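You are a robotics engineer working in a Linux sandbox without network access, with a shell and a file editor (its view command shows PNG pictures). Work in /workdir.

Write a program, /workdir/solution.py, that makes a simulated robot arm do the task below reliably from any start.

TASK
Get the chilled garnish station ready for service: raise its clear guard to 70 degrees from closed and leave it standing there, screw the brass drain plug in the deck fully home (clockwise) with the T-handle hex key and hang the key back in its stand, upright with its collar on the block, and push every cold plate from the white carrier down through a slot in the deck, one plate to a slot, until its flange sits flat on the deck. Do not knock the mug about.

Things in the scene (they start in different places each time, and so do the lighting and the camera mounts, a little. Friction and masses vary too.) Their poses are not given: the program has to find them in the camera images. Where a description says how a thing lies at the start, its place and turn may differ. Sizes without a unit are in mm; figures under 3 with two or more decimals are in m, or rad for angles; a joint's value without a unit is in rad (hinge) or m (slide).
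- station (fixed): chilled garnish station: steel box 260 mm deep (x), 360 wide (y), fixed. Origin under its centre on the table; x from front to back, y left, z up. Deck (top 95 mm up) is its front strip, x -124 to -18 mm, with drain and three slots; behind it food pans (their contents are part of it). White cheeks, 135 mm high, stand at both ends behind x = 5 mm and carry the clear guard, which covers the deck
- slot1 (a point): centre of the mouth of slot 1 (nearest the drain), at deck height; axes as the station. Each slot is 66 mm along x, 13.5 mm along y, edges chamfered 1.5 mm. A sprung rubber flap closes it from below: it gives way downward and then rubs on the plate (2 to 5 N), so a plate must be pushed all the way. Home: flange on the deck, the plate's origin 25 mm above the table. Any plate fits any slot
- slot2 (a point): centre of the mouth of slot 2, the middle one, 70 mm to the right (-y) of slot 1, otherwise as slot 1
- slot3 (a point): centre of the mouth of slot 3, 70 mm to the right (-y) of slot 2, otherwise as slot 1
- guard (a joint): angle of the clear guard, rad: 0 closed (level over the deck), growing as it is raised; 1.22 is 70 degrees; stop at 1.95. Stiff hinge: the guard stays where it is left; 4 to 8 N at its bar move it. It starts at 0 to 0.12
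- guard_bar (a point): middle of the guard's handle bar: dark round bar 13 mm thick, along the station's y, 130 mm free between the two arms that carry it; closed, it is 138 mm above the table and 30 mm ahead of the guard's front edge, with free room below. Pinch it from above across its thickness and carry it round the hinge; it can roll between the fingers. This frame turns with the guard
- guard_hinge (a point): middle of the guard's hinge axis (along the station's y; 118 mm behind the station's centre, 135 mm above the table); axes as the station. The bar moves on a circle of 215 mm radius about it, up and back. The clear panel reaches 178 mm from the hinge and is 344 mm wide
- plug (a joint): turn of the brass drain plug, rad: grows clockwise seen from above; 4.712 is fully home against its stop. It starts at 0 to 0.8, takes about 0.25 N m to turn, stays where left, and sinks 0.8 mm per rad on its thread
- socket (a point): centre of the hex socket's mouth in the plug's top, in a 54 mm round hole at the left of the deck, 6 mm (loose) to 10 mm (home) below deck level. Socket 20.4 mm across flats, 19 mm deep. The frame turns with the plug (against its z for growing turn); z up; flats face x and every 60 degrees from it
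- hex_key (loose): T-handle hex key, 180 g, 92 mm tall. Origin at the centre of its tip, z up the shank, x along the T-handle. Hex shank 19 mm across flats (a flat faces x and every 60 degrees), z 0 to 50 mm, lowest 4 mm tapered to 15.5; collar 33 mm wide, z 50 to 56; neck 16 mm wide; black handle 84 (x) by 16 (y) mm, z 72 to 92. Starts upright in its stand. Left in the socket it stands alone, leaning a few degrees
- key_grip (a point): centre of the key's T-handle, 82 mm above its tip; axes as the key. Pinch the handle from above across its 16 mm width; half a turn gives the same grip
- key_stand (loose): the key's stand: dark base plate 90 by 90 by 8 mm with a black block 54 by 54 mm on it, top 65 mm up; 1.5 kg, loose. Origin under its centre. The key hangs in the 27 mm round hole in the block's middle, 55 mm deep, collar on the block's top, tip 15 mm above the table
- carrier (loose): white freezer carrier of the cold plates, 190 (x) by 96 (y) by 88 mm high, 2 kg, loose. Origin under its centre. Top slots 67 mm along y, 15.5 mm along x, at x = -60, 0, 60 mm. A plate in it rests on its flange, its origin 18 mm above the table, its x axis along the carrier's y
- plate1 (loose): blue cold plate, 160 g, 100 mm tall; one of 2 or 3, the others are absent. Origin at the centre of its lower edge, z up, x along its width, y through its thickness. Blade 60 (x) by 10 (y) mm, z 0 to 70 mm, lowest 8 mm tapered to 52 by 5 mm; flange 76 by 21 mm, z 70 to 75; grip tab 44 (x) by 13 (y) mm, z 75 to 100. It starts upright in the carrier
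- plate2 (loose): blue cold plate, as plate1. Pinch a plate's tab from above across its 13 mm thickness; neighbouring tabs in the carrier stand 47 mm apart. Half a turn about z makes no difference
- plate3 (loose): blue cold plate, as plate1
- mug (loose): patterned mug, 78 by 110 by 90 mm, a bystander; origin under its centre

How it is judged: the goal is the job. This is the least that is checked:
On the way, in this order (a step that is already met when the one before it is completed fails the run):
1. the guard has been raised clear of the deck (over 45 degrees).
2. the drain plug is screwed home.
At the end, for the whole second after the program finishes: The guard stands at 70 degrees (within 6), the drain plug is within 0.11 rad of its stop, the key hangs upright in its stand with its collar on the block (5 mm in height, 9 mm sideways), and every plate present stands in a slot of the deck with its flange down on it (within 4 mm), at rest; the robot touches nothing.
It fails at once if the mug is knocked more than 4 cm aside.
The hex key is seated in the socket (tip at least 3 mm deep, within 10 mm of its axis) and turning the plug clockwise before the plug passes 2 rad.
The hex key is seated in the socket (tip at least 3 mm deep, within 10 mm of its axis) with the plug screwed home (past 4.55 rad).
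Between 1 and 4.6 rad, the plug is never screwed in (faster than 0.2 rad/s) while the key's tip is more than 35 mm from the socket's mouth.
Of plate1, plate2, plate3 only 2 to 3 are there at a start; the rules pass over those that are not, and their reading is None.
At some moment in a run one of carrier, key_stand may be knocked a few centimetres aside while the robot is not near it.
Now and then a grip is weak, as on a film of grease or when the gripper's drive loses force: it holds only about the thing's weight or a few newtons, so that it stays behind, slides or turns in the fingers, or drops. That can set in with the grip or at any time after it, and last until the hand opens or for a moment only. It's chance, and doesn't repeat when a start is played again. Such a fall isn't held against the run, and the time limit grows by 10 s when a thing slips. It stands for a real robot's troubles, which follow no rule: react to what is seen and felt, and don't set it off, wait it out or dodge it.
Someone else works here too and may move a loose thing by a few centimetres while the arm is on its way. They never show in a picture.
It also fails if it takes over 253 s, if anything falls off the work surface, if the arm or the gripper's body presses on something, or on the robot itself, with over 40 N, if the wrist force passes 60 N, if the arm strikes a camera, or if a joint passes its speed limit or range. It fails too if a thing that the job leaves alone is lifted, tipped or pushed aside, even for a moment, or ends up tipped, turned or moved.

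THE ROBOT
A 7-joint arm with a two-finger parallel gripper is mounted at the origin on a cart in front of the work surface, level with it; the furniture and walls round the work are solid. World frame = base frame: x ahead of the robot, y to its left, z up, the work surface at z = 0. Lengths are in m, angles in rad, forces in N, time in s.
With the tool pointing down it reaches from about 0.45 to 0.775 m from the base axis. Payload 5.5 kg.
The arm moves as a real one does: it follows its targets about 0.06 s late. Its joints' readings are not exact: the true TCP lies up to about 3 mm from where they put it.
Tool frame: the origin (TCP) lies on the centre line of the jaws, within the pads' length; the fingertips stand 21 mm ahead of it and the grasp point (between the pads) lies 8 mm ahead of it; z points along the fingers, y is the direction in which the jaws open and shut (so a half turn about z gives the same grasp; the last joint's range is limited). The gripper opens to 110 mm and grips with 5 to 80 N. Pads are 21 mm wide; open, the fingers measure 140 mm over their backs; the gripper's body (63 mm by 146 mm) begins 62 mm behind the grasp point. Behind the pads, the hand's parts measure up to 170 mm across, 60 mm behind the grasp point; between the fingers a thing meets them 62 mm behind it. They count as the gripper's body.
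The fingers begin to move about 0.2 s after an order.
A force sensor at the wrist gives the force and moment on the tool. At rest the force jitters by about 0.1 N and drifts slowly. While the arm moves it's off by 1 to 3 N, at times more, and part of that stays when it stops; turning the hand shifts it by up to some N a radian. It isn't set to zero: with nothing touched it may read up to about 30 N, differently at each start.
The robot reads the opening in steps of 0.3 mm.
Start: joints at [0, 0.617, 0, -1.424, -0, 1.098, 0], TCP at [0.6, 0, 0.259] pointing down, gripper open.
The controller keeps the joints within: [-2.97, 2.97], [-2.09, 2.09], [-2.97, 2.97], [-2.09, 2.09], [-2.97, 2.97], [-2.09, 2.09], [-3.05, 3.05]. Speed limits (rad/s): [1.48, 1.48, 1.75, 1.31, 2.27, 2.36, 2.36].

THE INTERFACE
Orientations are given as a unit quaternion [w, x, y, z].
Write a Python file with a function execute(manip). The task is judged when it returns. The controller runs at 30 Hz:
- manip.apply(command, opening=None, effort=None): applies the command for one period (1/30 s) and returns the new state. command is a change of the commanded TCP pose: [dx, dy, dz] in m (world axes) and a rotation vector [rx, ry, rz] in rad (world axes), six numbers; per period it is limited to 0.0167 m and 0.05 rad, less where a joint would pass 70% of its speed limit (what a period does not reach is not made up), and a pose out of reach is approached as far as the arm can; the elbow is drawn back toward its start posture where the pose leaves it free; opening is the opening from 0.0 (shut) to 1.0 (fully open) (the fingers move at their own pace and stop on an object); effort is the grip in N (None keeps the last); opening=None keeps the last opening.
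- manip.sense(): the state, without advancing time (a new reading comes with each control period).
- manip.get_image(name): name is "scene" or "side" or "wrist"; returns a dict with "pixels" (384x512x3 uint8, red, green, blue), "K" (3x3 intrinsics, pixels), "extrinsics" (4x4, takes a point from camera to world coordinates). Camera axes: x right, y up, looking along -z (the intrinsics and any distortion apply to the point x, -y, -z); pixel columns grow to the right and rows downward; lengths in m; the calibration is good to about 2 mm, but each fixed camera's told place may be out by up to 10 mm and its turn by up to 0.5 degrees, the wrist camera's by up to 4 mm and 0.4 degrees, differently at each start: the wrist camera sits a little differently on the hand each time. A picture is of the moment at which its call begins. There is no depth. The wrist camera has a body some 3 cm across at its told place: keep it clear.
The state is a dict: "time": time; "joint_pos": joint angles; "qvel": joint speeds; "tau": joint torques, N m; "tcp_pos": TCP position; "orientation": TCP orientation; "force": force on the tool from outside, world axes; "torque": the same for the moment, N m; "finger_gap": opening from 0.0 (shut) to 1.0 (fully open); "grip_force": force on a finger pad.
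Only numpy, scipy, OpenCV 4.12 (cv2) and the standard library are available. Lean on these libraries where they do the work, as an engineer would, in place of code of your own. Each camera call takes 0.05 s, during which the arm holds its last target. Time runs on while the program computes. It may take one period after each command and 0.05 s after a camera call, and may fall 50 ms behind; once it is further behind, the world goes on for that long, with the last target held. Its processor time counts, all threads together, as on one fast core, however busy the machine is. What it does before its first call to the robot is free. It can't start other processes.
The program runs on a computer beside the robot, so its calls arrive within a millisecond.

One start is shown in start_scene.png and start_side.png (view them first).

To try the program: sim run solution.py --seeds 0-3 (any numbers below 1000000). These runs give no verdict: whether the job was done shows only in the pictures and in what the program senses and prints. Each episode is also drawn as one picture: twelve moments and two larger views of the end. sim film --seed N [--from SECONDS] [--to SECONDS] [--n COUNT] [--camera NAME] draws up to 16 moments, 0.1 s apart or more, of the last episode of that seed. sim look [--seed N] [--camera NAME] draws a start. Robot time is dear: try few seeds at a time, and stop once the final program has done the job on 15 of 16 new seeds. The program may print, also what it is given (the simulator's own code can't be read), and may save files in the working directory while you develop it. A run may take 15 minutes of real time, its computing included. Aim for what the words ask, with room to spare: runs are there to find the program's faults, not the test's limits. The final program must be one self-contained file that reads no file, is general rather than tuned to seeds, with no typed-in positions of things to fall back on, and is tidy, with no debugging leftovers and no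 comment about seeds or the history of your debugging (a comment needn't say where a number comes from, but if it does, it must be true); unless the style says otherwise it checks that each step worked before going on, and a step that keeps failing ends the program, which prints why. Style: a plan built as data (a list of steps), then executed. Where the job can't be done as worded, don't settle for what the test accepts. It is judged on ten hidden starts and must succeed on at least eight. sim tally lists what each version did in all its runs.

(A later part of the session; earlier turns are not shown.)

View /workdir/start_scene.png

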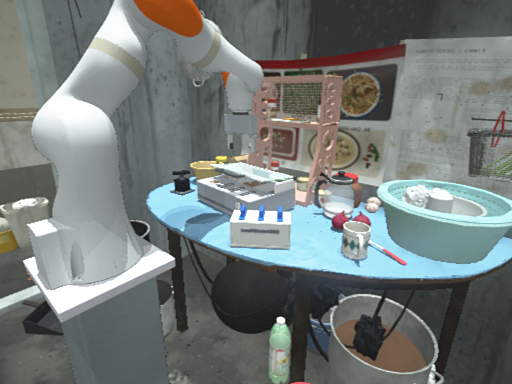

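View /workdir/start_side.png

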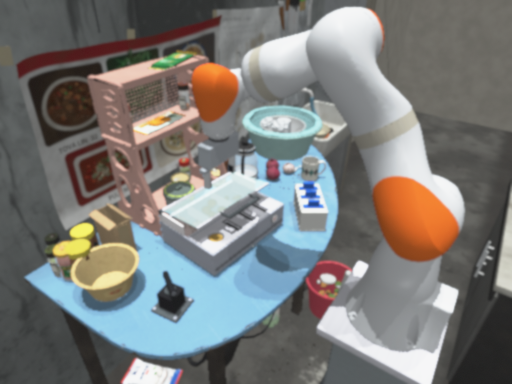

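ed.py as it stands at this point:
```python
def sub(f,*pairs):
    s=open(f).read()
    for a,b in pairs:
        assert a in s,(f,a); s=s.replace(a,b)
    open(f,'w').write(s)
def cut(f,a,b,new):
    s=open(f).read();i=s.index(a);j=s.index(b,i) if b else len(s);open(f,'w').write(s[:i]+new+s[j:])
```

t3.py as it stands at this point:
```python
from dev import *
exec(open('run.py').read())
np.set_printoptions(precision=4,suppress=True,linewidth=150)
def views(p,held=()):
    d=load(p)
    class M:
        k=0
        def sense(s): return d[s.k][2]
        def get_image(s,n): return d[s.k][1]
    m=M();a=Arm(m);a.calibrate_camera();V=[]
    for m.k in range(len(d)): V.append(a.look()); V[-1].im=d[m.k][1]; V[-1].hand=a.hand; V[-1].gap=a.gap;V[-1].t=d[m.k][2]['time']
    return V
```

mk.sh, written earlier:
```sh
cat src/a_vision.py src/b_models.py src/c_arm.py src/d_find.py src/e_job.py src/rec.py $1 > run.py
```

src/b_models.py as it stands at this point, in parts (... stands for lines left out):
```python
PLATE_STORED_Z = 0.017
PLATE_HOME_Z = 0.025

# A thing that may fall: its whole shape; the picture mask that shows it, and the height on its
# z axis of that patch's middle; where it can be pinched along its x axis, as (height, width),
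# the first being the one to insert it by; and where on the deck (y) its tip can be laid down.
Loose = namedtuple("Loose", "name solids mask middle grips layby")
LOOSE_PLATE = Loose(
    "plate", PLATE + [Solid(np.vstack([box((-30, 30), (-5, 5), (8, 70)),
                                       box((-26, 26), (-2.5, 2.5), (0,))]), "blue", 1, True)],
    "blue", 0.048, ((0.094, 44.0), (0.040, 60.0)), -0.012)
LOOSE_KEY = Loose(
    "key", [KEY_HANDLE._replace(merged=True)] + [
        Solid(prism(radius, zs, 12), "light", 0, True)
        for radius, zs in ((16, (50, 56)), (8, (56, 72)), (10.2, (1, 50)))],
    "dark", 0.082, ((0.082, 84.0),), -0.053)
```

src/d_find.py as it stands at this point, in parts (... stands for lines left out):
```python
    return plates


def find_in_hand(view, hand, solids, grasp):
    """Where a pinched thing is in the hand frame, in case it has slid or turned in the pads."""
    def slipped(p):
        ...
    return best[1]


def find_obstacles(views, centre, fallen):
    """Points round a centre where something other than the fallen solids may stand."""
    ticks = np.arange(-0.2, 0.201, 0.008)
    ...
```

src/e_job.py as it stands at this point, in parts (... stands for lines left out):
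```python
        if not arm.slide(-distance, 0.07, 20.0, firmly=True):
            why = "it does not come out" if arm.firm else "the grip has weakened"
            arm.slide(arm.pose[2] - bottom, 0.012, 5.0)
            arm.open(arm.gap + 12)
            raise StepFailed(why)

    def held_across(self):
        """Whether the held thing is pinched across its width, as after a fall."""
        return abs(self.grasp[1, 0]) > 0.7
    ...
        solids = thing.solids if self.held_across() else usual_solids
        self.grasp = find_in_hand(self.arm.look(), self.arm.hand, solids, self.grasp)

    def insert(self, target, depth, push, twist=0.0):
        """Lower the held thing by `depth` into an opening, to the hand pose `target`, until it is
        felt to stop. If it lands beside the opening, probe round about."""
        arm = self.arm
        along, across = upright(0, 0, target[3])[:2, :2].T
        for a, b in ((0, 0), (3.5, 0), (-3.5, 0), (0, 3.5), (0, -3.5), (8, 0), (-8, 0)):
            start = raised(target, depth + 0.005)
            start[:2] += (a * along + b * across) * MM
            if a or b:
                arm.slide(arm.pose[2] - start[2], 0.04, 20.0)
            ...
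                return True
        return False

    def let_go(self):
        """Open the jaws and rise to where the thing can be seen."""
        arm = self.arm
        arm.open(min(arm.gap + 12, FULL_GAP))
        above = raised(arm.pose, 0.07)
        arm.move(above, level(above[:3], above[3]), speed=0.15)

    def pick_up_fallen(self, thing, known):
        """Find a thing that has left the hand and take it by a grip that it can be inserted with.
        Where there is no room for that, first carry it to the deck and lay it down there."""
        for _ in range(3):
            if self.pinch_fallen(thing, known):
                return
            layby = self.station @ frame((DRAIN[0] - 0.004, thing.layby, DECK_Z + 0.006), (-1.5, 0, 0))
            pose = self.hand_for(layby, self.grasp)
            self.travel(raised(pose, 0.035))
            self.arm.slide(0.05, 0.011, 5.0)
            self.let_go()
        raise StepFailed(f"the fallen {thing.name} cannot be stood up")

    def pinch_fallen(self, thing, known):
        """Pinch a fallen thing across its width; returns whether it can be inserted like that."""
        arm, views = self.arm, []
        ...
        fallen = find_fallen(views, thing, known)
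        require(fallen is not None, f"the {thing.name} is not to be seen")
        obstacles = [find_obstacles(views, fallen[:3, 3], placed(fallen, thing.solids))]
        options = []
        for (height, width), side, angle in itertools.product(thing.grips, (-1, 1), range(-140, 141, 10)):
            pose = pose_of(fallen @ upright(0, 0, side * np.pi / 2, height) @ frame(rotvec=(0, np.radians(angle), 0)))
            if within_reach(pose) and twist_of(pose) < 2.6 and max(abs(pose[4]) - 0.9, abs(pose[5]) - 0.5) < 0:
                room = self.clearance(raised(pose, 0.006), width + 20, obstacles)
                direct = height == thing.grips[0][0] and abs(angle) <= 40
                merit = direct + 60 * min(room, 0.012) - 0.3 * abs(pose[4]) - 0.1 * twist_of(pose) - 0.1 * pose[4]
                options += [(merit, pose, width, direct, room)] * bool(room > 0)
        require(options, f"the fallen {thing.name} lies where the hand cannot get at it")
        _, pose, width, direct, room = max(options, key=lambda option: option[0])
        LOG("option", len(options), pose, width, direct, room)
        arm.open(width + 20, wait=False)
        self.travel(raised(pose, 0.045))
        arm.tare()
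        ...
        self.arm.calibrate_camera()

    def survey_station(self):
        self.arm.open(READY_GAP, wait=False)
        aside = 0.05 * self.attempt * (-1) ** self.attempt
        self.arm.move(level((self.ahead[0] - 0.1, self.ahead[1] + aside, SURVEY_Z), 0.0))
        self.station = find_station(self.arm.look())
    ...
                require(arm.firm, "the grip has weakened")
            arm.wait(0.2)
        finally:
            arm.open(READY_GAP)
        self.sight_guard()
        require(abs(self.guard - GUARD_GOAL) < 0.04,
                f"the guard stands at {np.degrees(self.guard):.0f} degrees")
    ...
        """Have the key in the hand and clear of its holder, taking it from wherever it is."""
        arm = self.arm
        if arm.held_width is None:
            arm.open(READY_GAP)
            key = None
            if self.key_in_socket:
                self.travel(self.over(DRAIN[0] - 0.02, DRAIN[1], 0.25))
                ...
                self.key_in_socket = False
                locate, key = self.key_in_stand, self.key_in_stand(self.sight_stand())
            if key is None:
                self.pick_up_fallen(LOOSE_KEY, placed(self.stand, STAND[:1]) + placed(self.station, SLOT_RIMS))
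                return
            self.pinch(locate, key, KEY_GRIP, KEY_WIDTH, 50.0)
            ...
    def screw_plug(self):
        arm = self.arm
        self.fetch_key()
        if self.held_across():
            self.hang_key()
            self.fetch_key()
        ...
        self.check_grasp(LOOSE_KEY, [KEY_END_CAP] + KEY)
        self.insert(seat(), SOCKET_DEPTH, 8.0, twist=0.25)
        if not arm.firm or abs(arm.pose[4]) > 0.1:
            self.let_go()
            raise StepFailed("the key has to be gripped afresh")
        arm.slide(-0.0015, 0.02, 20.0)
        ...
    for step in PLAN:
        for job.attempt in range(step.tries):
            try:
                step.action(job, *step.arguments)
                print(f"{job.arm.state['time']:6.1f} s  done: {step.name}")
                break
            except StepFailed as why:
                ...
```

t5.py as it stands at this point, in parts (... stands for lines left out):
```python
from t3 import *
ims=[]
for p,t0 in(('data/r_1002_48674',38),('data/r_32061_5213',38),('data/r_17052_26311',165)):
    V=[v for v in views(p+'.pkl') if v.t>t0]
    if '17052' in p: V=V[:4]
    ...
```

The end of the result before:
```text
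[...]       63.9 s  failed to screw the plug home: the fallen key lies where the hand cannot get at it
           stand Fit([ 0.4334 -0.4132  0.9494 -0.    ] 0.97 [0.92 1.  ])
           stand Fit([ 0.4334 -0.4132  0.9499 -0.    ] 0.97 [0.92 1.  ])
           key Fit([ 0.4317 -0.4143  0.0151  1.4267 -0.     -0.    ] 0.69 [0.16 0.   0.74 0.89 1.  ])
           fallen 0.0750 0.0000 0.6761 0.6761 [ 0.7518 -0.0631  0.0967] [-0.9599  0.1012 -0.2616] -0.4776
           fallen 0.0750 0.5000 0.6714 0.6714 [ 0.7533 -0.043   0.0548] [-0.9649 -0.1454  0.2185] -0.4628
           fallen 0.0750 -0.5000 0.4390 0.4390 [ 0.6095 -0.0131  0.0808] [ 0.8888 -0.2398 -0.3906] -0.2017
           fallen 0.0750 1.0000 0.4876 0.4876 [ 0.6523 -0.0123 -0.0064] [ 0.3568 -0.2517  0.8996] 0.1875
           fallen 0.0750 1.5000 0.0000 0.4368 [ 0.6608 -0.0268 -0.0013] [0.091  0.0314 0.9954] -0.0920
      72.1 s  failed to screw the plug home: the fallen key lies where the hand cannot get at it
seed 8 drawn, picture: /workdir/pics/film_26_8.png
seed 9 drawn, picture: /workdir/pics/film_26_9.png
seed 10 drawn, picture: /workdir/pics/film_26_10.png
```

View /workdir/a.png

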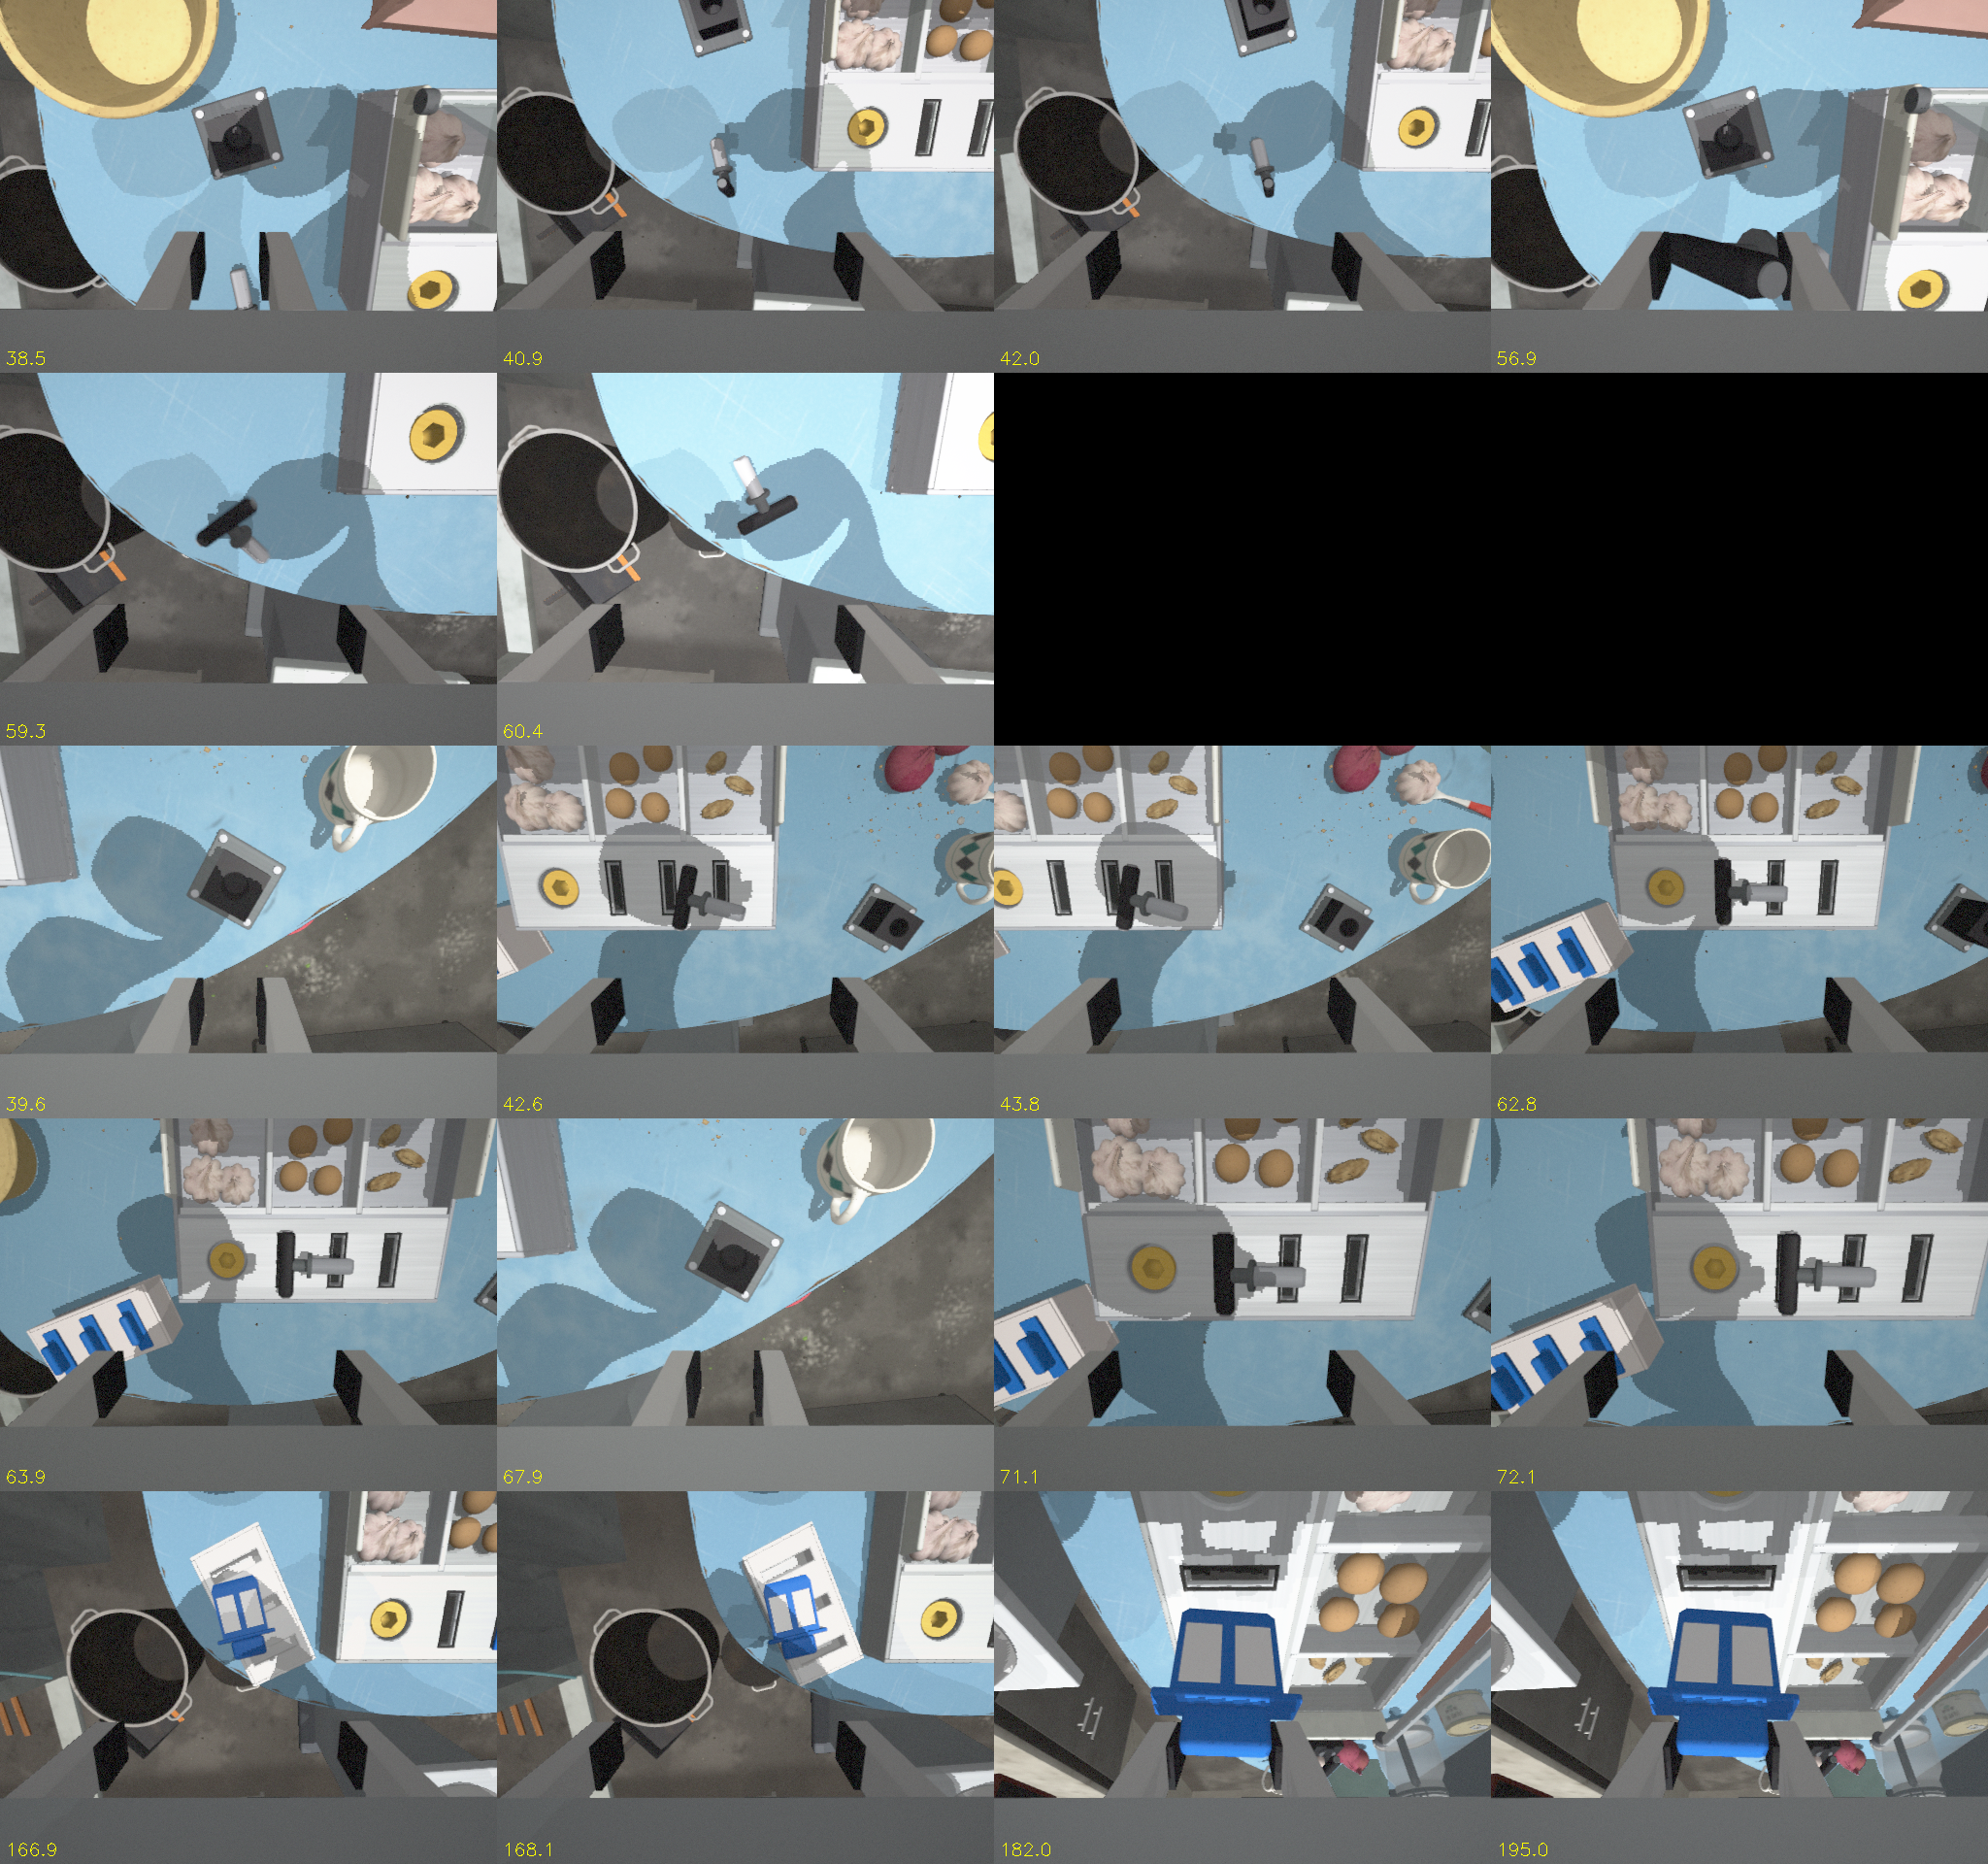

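```bash
cd /workdir; python3 - <<'E'
from ed import *
f='src/b_models.py'
cut(f,'# A thing that may fall',None,'''# A thing that may fall: its whole shape; the picture mask that shows it, and the height on its
# z axis of that patch's middle; the turns about z in which it may lie; how it can be pinched;
# and the y on the deck at which its tip can be laid down.
Loose = namedtuple("Loose", "name solids mask middle rolls pinches layby")
# A pinch at a height on the thing's z axis, with the jaws along its x axis (`across`) or its y
# axis. It may be one by which the thing can be inserted.
Pinch = namedtuple("Pinch", "height width across inserts")
PLATE_BLADE = np.vstack([box((-30, 30), (-5, 5), (8, 70)), box((-26, 26), (-2.5, 2.5), (0,))])
LOOSE_PLATE = Loose("plate", PLATE + [Solid(PLATE_BLADE, "blue", 1, True)], "blue", 0.048, (0.0,),
                    (Pinch(0.094, 44.0, True, True), Pinch(0.040, 60.0, True, False)), -0.012)
KEY_STEEL = [Solid(prism(radius, zs, 12), "light", 0, True)
             for radius, zs in ((16, (50, 56)), (8, (56, 72)), (10.2, (1, 50)))]
LOOSE_KEY = Loose("key", [KEY_HANDLE._replace(merged=True)] + KEY_STEEL, "dark", 0.082, (0.0, np.pi / 2),
                  (Pinch(0.082, 84.0, True, True), Pinch(0.082, KEY_WIDTH, False, True)), -0.073)
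''')
f='src/d_find.py'
cut(f,'def find_in_hand','def find_obstacles','''def find_in_hand(view, hand, solids, grasp, square):
    """Where a pinched thing is in the hand frame, in case it has slid or turned in the pads.
    A thing gripped `square` between the whole pads can only do so in their plane."""
    free = [0, 2, 4] if square else list(range(6))
    spread = np.array([0.003, 0.002, 0.003, 0.05, 0.05, 0.05])

    def slipped(p):
        change = np.zeros(6)
        change[free] = p
        return frame(change[:3], change[3:]) @ grasp

    def model(p):
        return placed(hand @ slipped(p), solids)

    fit = fit_outline([view], model, np.zeros(len(free)), spread[free], reaches=(8, 6, 4, 2.5, 2))
    LOG("in hand", fit)
    if fit.support < 0.7:
        slips = [np.array([dx * MM, 0, dz * MM, 0, pitch, 0])[free] for dx in range(-6, 7, 3)
                 for dz in range(-18, 4, 3) for pitch in np.linspace(-0.4, 0.4, 9)]
        starts = sorted(slips, key=lambda p: -edge_score(view, model(p), 2.0))[:4]
        fit = max([fit] + [fit_outline([view], model, p, spread[free]) for p in starts],
                  key=lambda f: f.support)
        LOG("in hand again", fit)
    shift = np.linalg.norm((slipped(fit.params) - grasp)[:3, 3])
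    believed = fit.support > 0.75 and shift > 0.003 if square else fit.support > 0.55
    return slipped(fit.params) if believed else grasp


def find_fallen(views, thing, known):
    """The frame of a loose thing that lies or leans anywhere in two views, or None. `known` are
    solids that look like it but are accounted for."""
    first, second = views
    masks = [getattr(view, thing.mask) & ~view.mask(known, margin=2) for view in views]
    others = [Solid(s.points, merged=True) for s in known]
    heights, pivot = np.arange(0.0, 0.19, 0.005), frame((0, 0, -thing.middle))

    def settle(lying, centre):
        start = upright(*search_outline(first, placed(lying @ pivot, thing.solids), centre, 0.024, 0.004,
                                        np.arange(0, 2 * np.pi, 0.13))) @ lying
        fit = fit_outline(views, lambda p: placed(start @ frame(p[:3], p[3:]) @ pivot, thing.solids) + others,
                          np.zeros(6), [0.012] * 3 + [0.25] * 3, reaches=(9, 7, 5, 3, 2), faint=0.06)
        return start @ frame(fit.params[:3], fit.params[3:]) @ pivot, fit.support

    best = (0.55, None)
    for _, patch in first.blobs(masks[0], 0.05, 300):
        pixels = np.argwhere(patch)[::4, ::-1]
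        overlap = np.array([second.shows(masks[1], first.on_plane(pixels, z)).mean() for z in heights])
        z = heights[overlap >= 0.97 * overlap.max()].mean()
        points = first.on_plane(pixels, z)
        if overlap.max() < 0.6 or np.ptp(points[:, :2], axis=0).max() > 0.15:
            continue
        for roll, rise in itertools.product(thing.rolls, np.radians((0, 30, -30, 60, 85))):
            found, support = settle(frame((0, 0, z), (np.pi / 2 - rise, 0, 0)) @ upright(0, 0, roll),
                                    points.mean(axis=0))
            solids = placed(found, thing.solids)
            explained = first.mask(solids, margin=2)[patch].mean()
            coloured = masks[0][first.mask(solids[:1])].sum() / max(first.mask(solids[:1]).sum(), 1)
            score = support * (0.7 + 0.3 * explained) * min(1.0, coloured + 0.3)
            LOG("fallen", round(z, 3), round(rise, 1), score, support, explained, coloured, found[:3, 3], found[:3, 2], found[2, 0])
            if score > best[0] and corners_of(solids)[:, 2].min() > -0.007:
                best = (score, found)
            if best[0] > 0.85:
                return best[1]
    return best[1]


''')
f='src/e_job.py'
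cut(f,'        options = []\n','        require(options','''        options = []
        for pinch, side, lean in itertools.product(thing.pinches, (0, np.pi), np.radians(range(-140, 141, 10))):
            pose = pose_of(fallen @ upright(0, 0, side + pinch.across * np.pi / 2, pinch.height)
                           @ frame(rotvec=(0, lean, 0)))
            direct = pinch.inserts and abs(lean) < 0.75
            if ((direct or pinch.across) and within_reach(pose) and twist_of(pose) < 2.6
                    and abs(pose[4]) < 0.9 and abs(pose[5]) < 0.5):
                room = self.clearance(raised(pose, 0.006), pinch.width + 20, obstacles)
                merit = direct + 60 * min(room, 0.012) - 0.3 * abs(pose[4]) - 0.1 * (twist_of(pose) + pose[4])
                if room > 0:
                    options.append((merit, pose, pinch.width, direct, room))
''')
cut(f,'    def held_across','    def insert(','''    def held_square(self):
        """Whether the held thing is gripped in the usual way, rather than as after a fall."""
        return abs(self.grasp[1, 0]) < 0.7 and self.grasp[2, 2] > 0.95

    def check_grasp(self, thing, seen_when_square):
        """Look at the held thing and allow for any slip."""
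        square = self.held_square()
        self.grasp = find_in_hand(self.arm.look(), self.arm.hand, seen_when_square if square else thing.solids,
                                  self.grasp, square)

''')
sub(f,("        if self.held_across():","        if not self.held_square():"),
("placed(self.stand, STAND[:1]) + placed(self.station, SLOT_RIMS))","placed(self.stand, STAND))"),
('''            arm.open(arm.gap + 12)
            raise''','''            self.let_go()
            raise'''),
("            arm.open(READY_GAP)\n            key = None","            key = None"),
("            arm.open(READY_GAP)\n            plates =","            plates ="),
("        self.arm.open(READY_GAP, wait=False)\n        aside","        self.arm.open(READY_GAP, wait=False)\n        aside"),
('''        arm.move(above, level(above[:3], above[3]), speed=0.15)
''','''        arm.move(above, level(above[:3], above[3]), speed=0.15)
        arm.open(READY_GAP, wait=False)

    def recover(self):
        """After a failure, get an empty hand clear of things and ready to grip again."""
        if self.arm.held_width is None and self.station is not None:
            self.arm.open(max(self.arm.gap, READY_GAP - 12), wait=False)
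            if self.arm.pose[2] < 0.22:
                self.let_go()
            self.arm.open(READY_GAP)
'''),
('''                step.action(job, *step.arguments)
''','''                if job.attempt:
                    job.recover()
                step.action(job, *step.arguments)
'''),
('''    def let_go(self):
        """Open the jaws and rise to where the thing can be seen."""
        arm = self.arm
        arm.open(min(arm.gap + 12, FULL_GAP))
''','''    def let_go(self):
        """Open the jaws a little and rise to where the thing can be seen."""
        arm = self.arm
        arm.open(np.clip(arm.gap + 12 * (arm.state["grip_force"] > 0), READY_GAP, FULL_GAP))
'''),
("            self.arm.open(max(self.arm.gap, READY_GAP - 12), wait=False)\n",""),
('''            if self.pinch_fallen(thing, known):
                return
            layby''','''            if self.pinch_fallen(thing, known):
                return
            self.lay_down(thing)
        raise StepFailed(f"the fallen {thing.name} cannot be stood up")

    def lay_down(self, thing):
            layby'''),
)
cut(f,"    def lay_down(self, thing):","    def pinch_fallen",'''    def lay_down(self, thing):
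        """Lay a thing held across its width flat on the deck, where the hand can lean over it."""
        layby = self.station @ frame((DRAIN[0] - 0.004, thing.layby, DECK_Z + 0.006), (-1.5, 0, 0))
        self.travel(raised(self.hand_for(layby, self.grasp), 0.035))
        self.arm.slide(0.05, 0.011, 5.0)
        self.let_go()

''')
sub(f,('''        arm = self.arm
        if arm.held_width is None:
            plates =''','''        arm = self.arm
        if arm.held_width and self.grasp[2, 2] < 0.85:     # an awkward hold has not served
            self.lay_down(LOOSE_PLATE)
        if arm.held_width is None:
            plates ='''))
E
sh mk.sh; cat > t5.py <<'E'
from t3 import *
ims=[]
for p,ts,st in(('data/r_1002_48674',[(40.9,42.0)],(0.6234,0.2649,0.3755)),('data/r_32061_5213',[(42.6,43.8),(62.8,63.9),(71.1,72.1)],(0.4334,-0.4131,0.9503))):
    V=views(p+'.pkl')
    for tt in ts:
        vs=[min(V,key=lambda v:abs(v.t-t)) for t in tt];t=time.time()
        F=find_fallen(vs,LOOSE_KEY,placed(upright(*st),STAND));print('==',time.time()-t)
        for v in vs: ims.append(draw(v.im,v,placed(F,LOOSE_KEY.solids) if F is not None else [],2,.7,crop=(150,60,400,260)))
tile(ims,4)
E
python3 t5.py | cut -c1-150
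```

View /workdir/a.png

```text
       fallen 0.0080 0.0000 0.2175 0.2774 0.2809 0.9349 [0.4781 0.4658 0.0279] [ 0.6177  0.6974 -0.3633] -0.1726
       fallen 0.0080 0.5000 0.1612 0.2025 0.3203 0.9144 [ 0.4735  0.4885 -0.043 ] [0.6014 0.4894 0.6315] 0.1784
       fallen 0.0080 -0.5000 0.3262 0.4242 0.2298 0.8808 [0.6251 0.5066 0.0186] [-0.9268  0.0632 -0.3701] 0.8001
       fallen 0.0080 1.0000 0.4399 0.5765 0.2106 0.8832 [ 0.5875  0.559  -0.0685] [-0.1127 -0.5875  0.8014] 0.1482
       fallen 0.0080 1.5000 0.1156 0.1429 0.3650 0.9750 [ 0.5418  0.5359 -0.0735] [-0.1138  0.0905  0.9894] 0.0760
       fallen 0.0080 0.0000 0.1623 0.2131 0.2047 0.9372 [0.4731 0.608  0.0144] [ 0.4235 -0.8838 -0.1989] 0.9680
       fallen 0.0080 0.5000 0.2200 0.2835 0.2536 0.9312 [ 0.4644  0.4952 -0.0309] [0.7319 0.1196 0.6708] 0.7395
       fallen 0.0080 -0.5000 0.1802 0.2364 0.2080 0.9659 [0.4734 0.5859 0.0499] [ 0.4845 -0.625  -0.612 ] 0.7903
       fallen 0.0080 1.0000 0.2304 0.2927 0.2912 0.9462 [ 0.4857  0.5098 -0.048 ] [ 0.5355 -0.0296  0.844 ] 0.5363
       fallen 0.0080 1.5000 0.1294 0.1651 0.2778 0.9811 [ 0.5321  0.5332 -0.0749] [0.1211 0.0482 0.9915] -0.0255
       fallen 0.0980 0.0000 0.3640 0.5310 1.0000 0.3856 [ 0.5041 -0.0998  0.0637] [-0.0683  0.901   0.4284] 0.0029
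       fallen 0.0980 0.5000 0.3679 0.5357 1.0000 0.3867 [ 0.5022 -0.1001  0.0642] [-0.0434  0.9048  0.4236] 0.0259
       fallen 0.0980 -0.5000 0.3634 0.5154 1.0000 0.4051 [0.4847 0.0426 0.1396] [ 0.1577 -0.8409 -0.5177] 0.0767
       fallen 0.0980 1.0000 0.4174 0.5670 1.0000 0.4361 [ 0.5018 -0.0494  0.0188] [-0.0567  0.2812  0.958 ] -0.0294
       fallen 0.0980 1.5000 0.3112 0.4046 1.0000 0.4692 [ 0.4548 -0.0317  0.0111] [ 0.4731 -0.043   0.88  ] 0.4694
       fallen 0.0980 0.0000 0.1910 0.4437 1.0000 0.1304 [ 0.4375 -0.0341  0.0956] [0.9866 0.158  0.0405] 0.9440
       fallen 0.0980 0.5000 0.1108 0.2381 0.8220 0.1918 [ 0.4354 -0.0373  0.0596] [ 0.771  -0.0521  0.6348] 0.7042
       fallen 0.0980 -0.5000 0.1601 0.3210 0.3121 0.3284 [ 0.4769 -0.105   0.1341] [-0.1007  0.786  -0.61  ] 0.7924
       fallen 0.0980 1.0000 0.3188 0.4184 1.0000 0.4618 [ 0.4559 -0.0173  0.0145] [ 0.4625 -0.1979  0.8643] 0.5014
       fallen 0.0980 1.5000 0.3157 0.4426 1.0000 0.4133 [ 0.4966 -0.0356  0.0087] [0.0141 0.064  0.9978] 0.0188
       fallen 0.0270 0.0000 0.1966 0.3194 0.9893 0.3174 [0.3903 0.3053 0.0008] [ 0.0395 -0.9944  0.0983] -0.0067
       fallen 0.0270 0.5000 0.1983 0.3304 0.8964 0.3195 [ 0.4032  0.17   -0.0448] [-0.0991  0.6578  0.7466] -0.0972
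       fallen 0.0270 -0.5000 0.1458 0.2411 0.9250 0.3185 [0.4033 0.1618 0.0693] [-0.0772  0.7794 -0.6217] 0.0442
       fallen 0.0270 1.0000 0.2678 0.4118 0.9893 0.3524 [ 0.4002  0.2691 -0.0563] [-0.0929 -0.5248  0.8461] 0.1790
       fallen 0.0270 1.5000 0.3366 0.5000 1.0000 0.3733 [ 0.3962  0.2316 -0.058 ] [-0.0121  0.0508  0.9986] -0.0094
       fallen 0.0270 0.0000 0.5277 0.6020 1.0000 0.5765 [0.4441 0.2523 0.0013] [-0.9287 -0.356   0.1034] 0.9937
       fallen 0.0270 0.5000 0.6140 0.7143 1.0000 0.5596 [ 0.4414  0.2501 -0.0054] [-0.8456 -0.284   0.4521] 0.8916
       fallen 0.0270 -0.5000 0.5296 0.6146 1.0000 0.5618 [ 0.4436  0.2525 -0.0005] [-0.9288 -0.3665  0.0549] 0.9975
       fallen 0.0270 1.0000 0.6338 0.6947 1.0000 0.6122 [ 0.4408  0.2501 -0.0077] [-0.832  -0.2965  0.4689] 0.8832
       fallen 0.0270 1.5000 0.3228 0.4805 1.0000 0.3718 [ 0.374   0.2213 -0.0532] [0.2689 0.1869 0.9449] 0.3228
== 8.92196536064148
       fallen 0.1020 0.0000 0.8771 0.9500 0.7441 0.8944 [ 0.4893 -0.1866  0.1235] [ 0.325   0.9185 -0.2252] -0.0016
== 0.311535120010376
       fallen 0.1050 0.0000 0.7969 0.7969 1.0000 0.9023 [ 0.525  -0.1008  0.1262] [ 0.0983  0.9661 -0.2389] -0.0127
       fallen 0.1050 0.5000 0.6543 0.6543 1.0000 0.9029 [ 0.521  -0.1015  0.0959] [0.149  0.9801 0.1313] 0.1689
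       fallen 0.1050 -0.5000 0.8000 0.8000 1.0000 0.8992 [ 0.5255 -0.1003  0.1281] [ 0.0941  0.9607 -0.2611] 0.0033
       fallen 0.1050 1.0000 0.6722 0.6746 0.9882 0.9210 [ 0.5304 -0.063   0.0397] [0.0402 0.5058 0.8617] -0.0067
       fallen 0.1050 1.5000 0.5559 0.5700 0.9174 0.9503 [ 0.5355 -0.0328  0.035 ] [-0.0111  0.1355  0.9907] -0.0239
       fallen 0.1050 0.0000 0.4766 0.4961 0.8686 0.8363 [ 0.5901 -0.0285  0.1044] [-0.9899  0.1412 -0.0157] 0.9993
       fallen 0.1050 0.5000 0.4328 0.4492 0.8788 0.7931 [ 0.575 -0.026  0.07 ] [-0.9675  0.0899  0.2364] 0.9708
       fallen 0.1050 -0.5000 0.3870 0.4091 0.8198 0.9700 [ 0.601  -0.0291  0.1197] [-0.9559  0.1189 -0.2684] 0.9632
       fallen 0.1050 1.0000 0.4476 0.4660 0.8686 0.9092 [ 0.5671 -0.0282  0.0477] [-0.4521  0.0936  0.887 ] 0.4563
       fallen 0.1050 1.5000 0.5074 0.5200 0.9190 0.9476 [ 0.5351 -0.0336  0.0355] [-0.0048  0.1458  0.9893] 0.0188
       fallen 0.0880 0.0000 0.4083 0.5407 1.0000 0.4552 [ 0.52   -0.0796  0.0791] [ 0.0011 -0.9882  0.1534] 0.4343
       fallen 0.0880 0.5000 0.3517 0.4727 1.0000 0.4439 [ 0.5387 -0.0966  0.0435] [-0.2193 -0.7824  0.5829] 0.4230
       fallen 0.0880 -0.5000 0.4166 0.5965 1.0000 0.3985 [ 0.525  -0.0799  0.1101] [-0.102  -0.9729 -0.2077] 0.0045
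       fallen 0.0880 1.0000 0.3609 0.4951 1.0000 0.4288 [ 0.5233 -0.1732  0.0303] [0.1063 0.2379 0.9655] 0.0744
       fallen 0.0880 1.5000 0.3394 0.4444 1.0000 0.4637 [ 0.5511 -0.1646  0.0074] [-0.3764 -0.0057  0.9264] -0.3761
       fallen 0.0880 0.0000 0.3784 0.4887 1.0000 0.4742 [ 0.5883 -0.1634  0.1022] [-0.9868  0.0393 -0.1568] 0.9086
       fallen 0.0880 0.5000 0.3166 0.4000 1.0000 0.4916 [ 0.4692 -0.1384  0.0481] [ 0.6864 -0.2351  0.6882] 0.7222
       fallen 0.0880 -0.5000 0.2970 0.5154 1.0000 0.2763 [ 0.5755 -0.163   0.0999] [-0.9911  0.0514 -0.1225] 0.9132
       fallen 0.0880 1.0000 0.4178 0.5364 1.0000 0.4790 [ 0.4706 -0.1591  0.0206] [ 0.6263 -0.0737  0.7761] 0.6152
       fallen 0.0880 1.5000 0.3700 0.5082 1.0000 0.4281 [ 0.5012 -0.1517  0.0103] [ 0.2988 -0.146   0.9431] 0.3279
       fallen 0.1000 0.0000 0.3715 0.6170 1.0000 0.3022 [0.4243 0.3893 0.0878] [ 0.1271 -0.9878  0.0901] 0.1286
       fallen 0.1000 0.5000 0.4030 0.6849 1.0000 0.2884 [0.4224 0.375  0.0541] [ 0.1492 -0.8446  0.5141] 0.0563
       fallen 0.1000 -0.5000 0.4449 0.7128 1.0000 0.3242 [0.4282 0.3826 0.1304] [ 0.1087 -0.8986 -0.425 ] 0.3132
       fallen 0.1000 1.0000 0.2587 0.4328 1.0000 0.2976 [0.4262 0.3542 0.0186] [ 0.0767 -0.5074  0.8583] 0.0379
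       fallen 0.1000 1.5000 0.2446 0.3942 1.0000 0.3204 [0.4445 0.2996 0.0251] [-0.0903  0.0032  0.9959] 0.0884
       fallen 0.1000 0.0000 0.1773 0.3663 1.0000 0.1840 [0.4888 0.3064 0.1073] [-0.9929  0.0409 -0.1115] 0.9411
       fallen 0.1000 0.5000 0.1207 0.2535 0.5382 0.2526 [0.3872 0.3403 0.0683] [ 0.5342 -0.7452  0.3991] 0.8812
       fallen 0.1000 -0.5000 0.2559 0.3788 0.5451 0.4824 [0.4014 0.3616 0.1513] [ 0.3026 -0.7076 -0.6385] 0.7696
       fallen 0.1000 1.0000 0.2686 0.3780 1.0000 0.4105 [0.3789 0.3098 0.0081] [0.4415 0.194  0.876 ] 0.4692
       fallen 0.1000 1.5000 0.2620 0.4224 1.0000 0.3202 [0.4585 0.2977 0.0151] [-0.2753  0.1655  0.947 ] 0.2810
       fallen 0.1100 0.0000 0.2706 0.5448 1.0000 0.1967 [0.4329 0.2674 0.0947] [ 0.41   -0.9121  0.0042] -0.2766
       fallen 0.1100 0.5000 0.2985 0.5752 1.0000 0.2189 [0.4601 0.2634 0.051 ] [ 0.0745 -0.8541  0.5147] 0.1503
       fallen 0.1100 -0.5000 0.2314 0.4694 1.0000 0.1930 [0.4432 0.2662 0.1228] [ 0.271  -0.8959 -0.352 ] -0.1475
       fallen 0.1100 1.0000 0.3241 0.6226 1.0000 0.2205 [0.4494 0.2577 0.0482] [ 0.2014 -0.7981  0.5678] 0.0152
       fallen 0.1100 1.5000 0.2889 0.5755 1.0000 0.2021 [0.4666 0.1961 0.0165] [ 0.0019 -0.0769  0.997 ] 0.0176
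       fallen 0.1100 0.0000 0.0851 0.3731 0.1557 0.0054 [0.5282 0.1834 0.0906] [-0.9901 -0.1338 -0.0418] 0.9958
       fallen 0.1100 0.5000 0.1195 0.3516 0.5519 0.0927 [0.5184 0.1884 0.0749] [-0.7983 -0.336   0.4998] 0.8658
       fallen 0.1100 -0.5000 0.0696 0.3070 0.0896 0.0121 [0.5188 0.1673 0.1102] [-0.3053  0.8642 -0.3999] 0.9083
       fallen 0.1100 1.0000 0.1739 0.3380 1.0000 0.2146 [0.4505 0.1368 0.0518] [0.3108 0.6306 0.7111] 0.6667
       fallen 0.1100 1.5000 0.2956 0.5865 1.0000 0.2040 [0.4558 0.1919 0.02  ] [ 0.1412 -0.0463  0.9889] 0.1181
       fallen 0.0880 0.0000 0.2581 0.4615 1.0000 0.2592 [ 0.5278 -0.0096  0.0857] [-0.0021 -0.999   0.0445] 0.4403
       fallen 0.0880 0.5000 0.2602 0.4647 1.0000 0.2600 [ 0.5278 -0.0096  0.0848] [-0.003  -0.9984  0.057 ] 0.4442
       fallen 0.0880 -0.5000 0.2545 0.4561 1.0000 0.2579 [ 0.5274 -0.0096  0.0873] [ 0.0026 -0.9998  0.021 ] 0.4365
       fallen 0.0880 1.0000 0.2705 0.5145 1.0000 0.2258 [ 0.5192 -0.0488  0.0245] [ 0.0618 -0.4992  0.8643] -0.1562
       fallen 0.0880 1.5000 0.2669 0.5072 1.0000 0.2262 [ 0.5191 -0.0491  0.0244] [ 0.0631 -0.4954  0.8664] -0.1566
       fallen 0.0880 0.0000 0.3318 0.5086 1.0000 0.3523 [ 0.4749 -0.0873  0.083 ] [ 0.9929 -0.1166 -0.0253] 0.9710
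       fallen 0.0880 0.5000 0.2116 0.3796 1.0000 0.2573 [ 0.4728 -0.0885  0.0502] [ 0.8543 -0.0658  0.5155] 0.8565
       fallen 0.0880 -0.5000 0.2131 0.3740 1.0000 0.2697 [ 0.4901 -0.0797  0.1335] [ 0.8599 -0.2029 -0.4685] 0.8734
       fallen 0.0880 1.0000 0.2602 0.4483 1.0000 0.2805 [ 0.4889 -0.0682  0.0153] [ 0.5005 -0.3167  0.8057] 0.5759
       fallen 0.0880 1.5000 0.2775 0.5083 1.0000 0.2460 [ 0.5114 -0.0709  0.013 ] [ 0.1555 -0.2526  0.955 ] 0.2014
== 15.132769107818604
       fallen 0.1030 0.0000 0.8245 0.8245 1.0000 0.9634 [ 0.5245 -0.1017  0.1228] [ 0.1029  0.9733 -0.2053] -0.0282
       fallen 0.1030 0.5000 0.6245 0.6245 1.0000 0.9377 [ 0.5198 -0.1017  0.0957] [0.163  0.9801 0.1132] 0.1851
       fallen 0.1030 -0.5000 0.8115 0.8115 1.0000 0.9613 [ 0.525  -0.101   0.1256] [ 0.0974  0.9637 -0.2486] -0.0158
       fallen 0.1030 1.0000 0.7119 0.7170 0.9763 0.9691 [ 0.5303 -0.0669  0.0398] [0.0384 0.547  0.8362] -0.0158
       fallen 0.1030 1.5000 0.4487 0.4651 0.8826 0.9815 [ 0.5319 -0.0342  0.0301] [0.0248 0.1458 0.989 ] 0.0095
       fallen 0.1030 0.0000 0.3656 0.3865 0.8196 0.9486 [ 0.5911 -0.0262  0.0968] [-0.9923  0.0833 -0.0914] 0.9942
       fallen 0.1030 0.5000 0.3453 0.3615 0.8507 0.7741 [ 0.4859 -0.0178  0.0712] [ 0.8522 -0.0688  0.5187] 0.8510
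       fallen 0.1030 -0.5000 0.3081 0.3314 0.7658 0.9700 [ 0.5989 -0.0296  0.1269] [-0.9187  0.1252 -0.3745] 0.9272
       fallen 0.1030 1.0000 0.4322 0.4567 0.8210 0.9235 [ 0.5662 -0.0266  0.0426] [-0.461   0.0755  0.8842] 0.4635
       fallen 0.1030 1.5000 0.5078 0.5276 0.8753 0.9651 [ 0.5347 -0.0328  0.0335] [-0.0097  0.1396  0.9902] 0.0226
       fallen 0.0900 0.0000 0.3985 0.4529 1.0000 0.5798 [ 0.5228 -0.079   0.0991] [-0.076  -0.9925 -0.0957] 0.0428
       fallen 0.0900 0.5000 0.4173 0.4870 1.0000 0.5569 [ 0.5369 -0.0917  0.0506] [-0.0948 -0.8437  0.5284] -0.0014
       fallen 0.0900 -0.5000 0.4462 0.5072 1.0000 0.5797 [ 0.5254 -0.083   0.1173] [-0.1048 -0.9439 -0.3132] -0.0077
       fallen 0.0900 1.0000 0.3971 0.4419 1.0000 0.5987 [ 0.5308 -0.1911  0.0295] [-0.157   0.4446  0.8819] -0.1830
       fallen 0.0900 1.5000 0.3046 0.3190 1.0000 0.6549 [ 0.5474 -0.1477  0.0127] [-0.332  -0.1794  0.926 ] -0.3491
       fallen 0.0900 0.0000 0.4197 0.4620 1.0000 0.6085 [ 0.5802 -0.1686  0.0896] [-0.9681  0.1934  0.1596] 0.9330
       fallen 0.0900 0.5000 0.2903 0.4416 1.0000 0.3575 [ 0.4839 -0.1628  0.0828] [0.957  0.0807 0.2787] 0.9133
       fallen 0.0900 -0.5000 0.2656 0.4186 0.9965 0.3351 [ 0.4832 -0.142   0.1238] [ 0.8628 -0.2986 -0.408 ] 0.8011
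       fallen 0.0900 1.0000 0.3382 0.3800 0.9109 0.6146 [ 0.479  -0.1555  0.0144] [ 0.5243 -0.1357  0.8406] 0.5306
       fallen 0.0900 1.5000 0.3937 0.4348 1.0000 0.6056 [ 0.5216 -0.1551  0.0076] [ 0.0666 -0.0983  0.9929] 0.0810
       fallen 0.0750 0.0000 0.3820 0.6714 1.0000 0.2689 [ 0.7551 -0.0562  0.0832] [-0.9945  0.0176 -0.1028] -0.4850
       fallen 0.0750 0.5000 0.3465 0.6111 1.0000 0.2670 [ 0.7514 -0.0401  0.0487] [-0.9412 -0.1808  0.2853] -0.4631
       fallen 0.0750 -0.5000 0.2142 0.3902 1.0000 0.2489 [ 0.6073 -0.0186  0.0972] [ 0.8806 -0.1582 -0.4466] -0.0741
       fallen 0.0750 1.0000 0.2490 0.4083 1.0000 0.3097 [ 0.6513 -0.0119 -0.0062] [ 0.3698 -0.2577  0.8927] 0.1915
       fallen 0.0750 1.5000 0.0921 0.4286 0.0552 0.0000 [ 0.6678 -0.0277  0.0079] [-0.0441  0.0061  0.999 ] 0.0425
       fallen 0.0750 0.0000 0.0771 0.3669 0.0000 0.0000 [ 0.61   -0.0086  0.0903] [ 0.9747 -0.2231  0.0147] 0.9978
       fallen 0.0750 0.5000 0.0792 0.3769 0.0000 0.0000 [ 0.6091 -0.0146  0.0448] [ 0.8648 -0.1536  0.4781] 0.8776
       fallen 0.0750 -0.5000 0.3606 0.5323 1.0000 0.3774 [ 0.6965 -0.13    0.1216] [-0.3004  0.7382 -0.604 ] 0.7949
       fallen 0.0750 1.0000 0.0959 0.2519 0.5673 0.1376 [ 0.6176 -0.0087 -0.0093] [ 0.3977 -0.312   0.8628] 0.5036
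       fallen 0.0750 1.5000 0.0824 0.1583 0.9647 0.2262 [ 0.6643 -0.0726  0.0052] [-0.1168  0.0148  0.993 ] -0.0721
       fallen 0.0850 0.0000 0.2730 0.3832 1.0000 0.4126 [ 0.5271 -0.0105  0.0832] [ 0.0003 -0.9987  0.0506] 0.4087
       fallen 0.0850 0.5000 0.2902 0.4460 1.0000 0.3507 [ 0.5258 -0.02    0.0544] [-0.0158 -0.8439  0.5362] -0.2045
       fallen 0.0850 -0.5000 0.3236 0.4554 1.0000 0.4105 [ 0.5253 -0.0097  0.0926] [ 0.0238 -0.9984 -0.052 ] 0.4107
       fallen 0.0850 1.0000 0.3264 0.4885 1.0000 0.3682 [ 0.5209 -0.0535  0.0213] [ 0.0432 -0.4444  0.8948] -0.1217
       fallen 0.0850 1.5000 0.3115 0.4779 1.0000 0.3519 [ 0.5142 -0.0871  0.0295] [0.1367 0.0374 0.9899] 0.1296
       fallen 0.0850 0.0000 0.3994 0.4423 1.0000 0.6031 [ 0.4737 -0.091   0.0783] [ 0.9978 -0.0579 -0.0309] 0.9966
       fallen 0.0850 0.5000 0.2403 0.3768 0.9690 0.3436 [ 0.4725 -0.0873  0.0534] [ 0.8592 -0.1148  0.4987] 0.8655
       fallen 0.0850 -0.5000 0.2855 0.4138 0.9752 0.3952 [ 0.6268 -0.1058  0.1212] [-0.783   0.057  -0.6194] 0.7737
       fallen 0.0850 1.0000 0.3879 0.5333 0.9690 0.4342 [ 0.4792 -0.0962  0.0072] [ 0.5982 -0.0169  0.8012] 0.5880
       fallen 0.0850 1.5000 0.2702 0.4133 1.0000 0.3537 [ 0.522  -0.0732  0.0216] [ 0.0351 -0.1668  0.9854] 0.0564
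== 13.70818042755127
```

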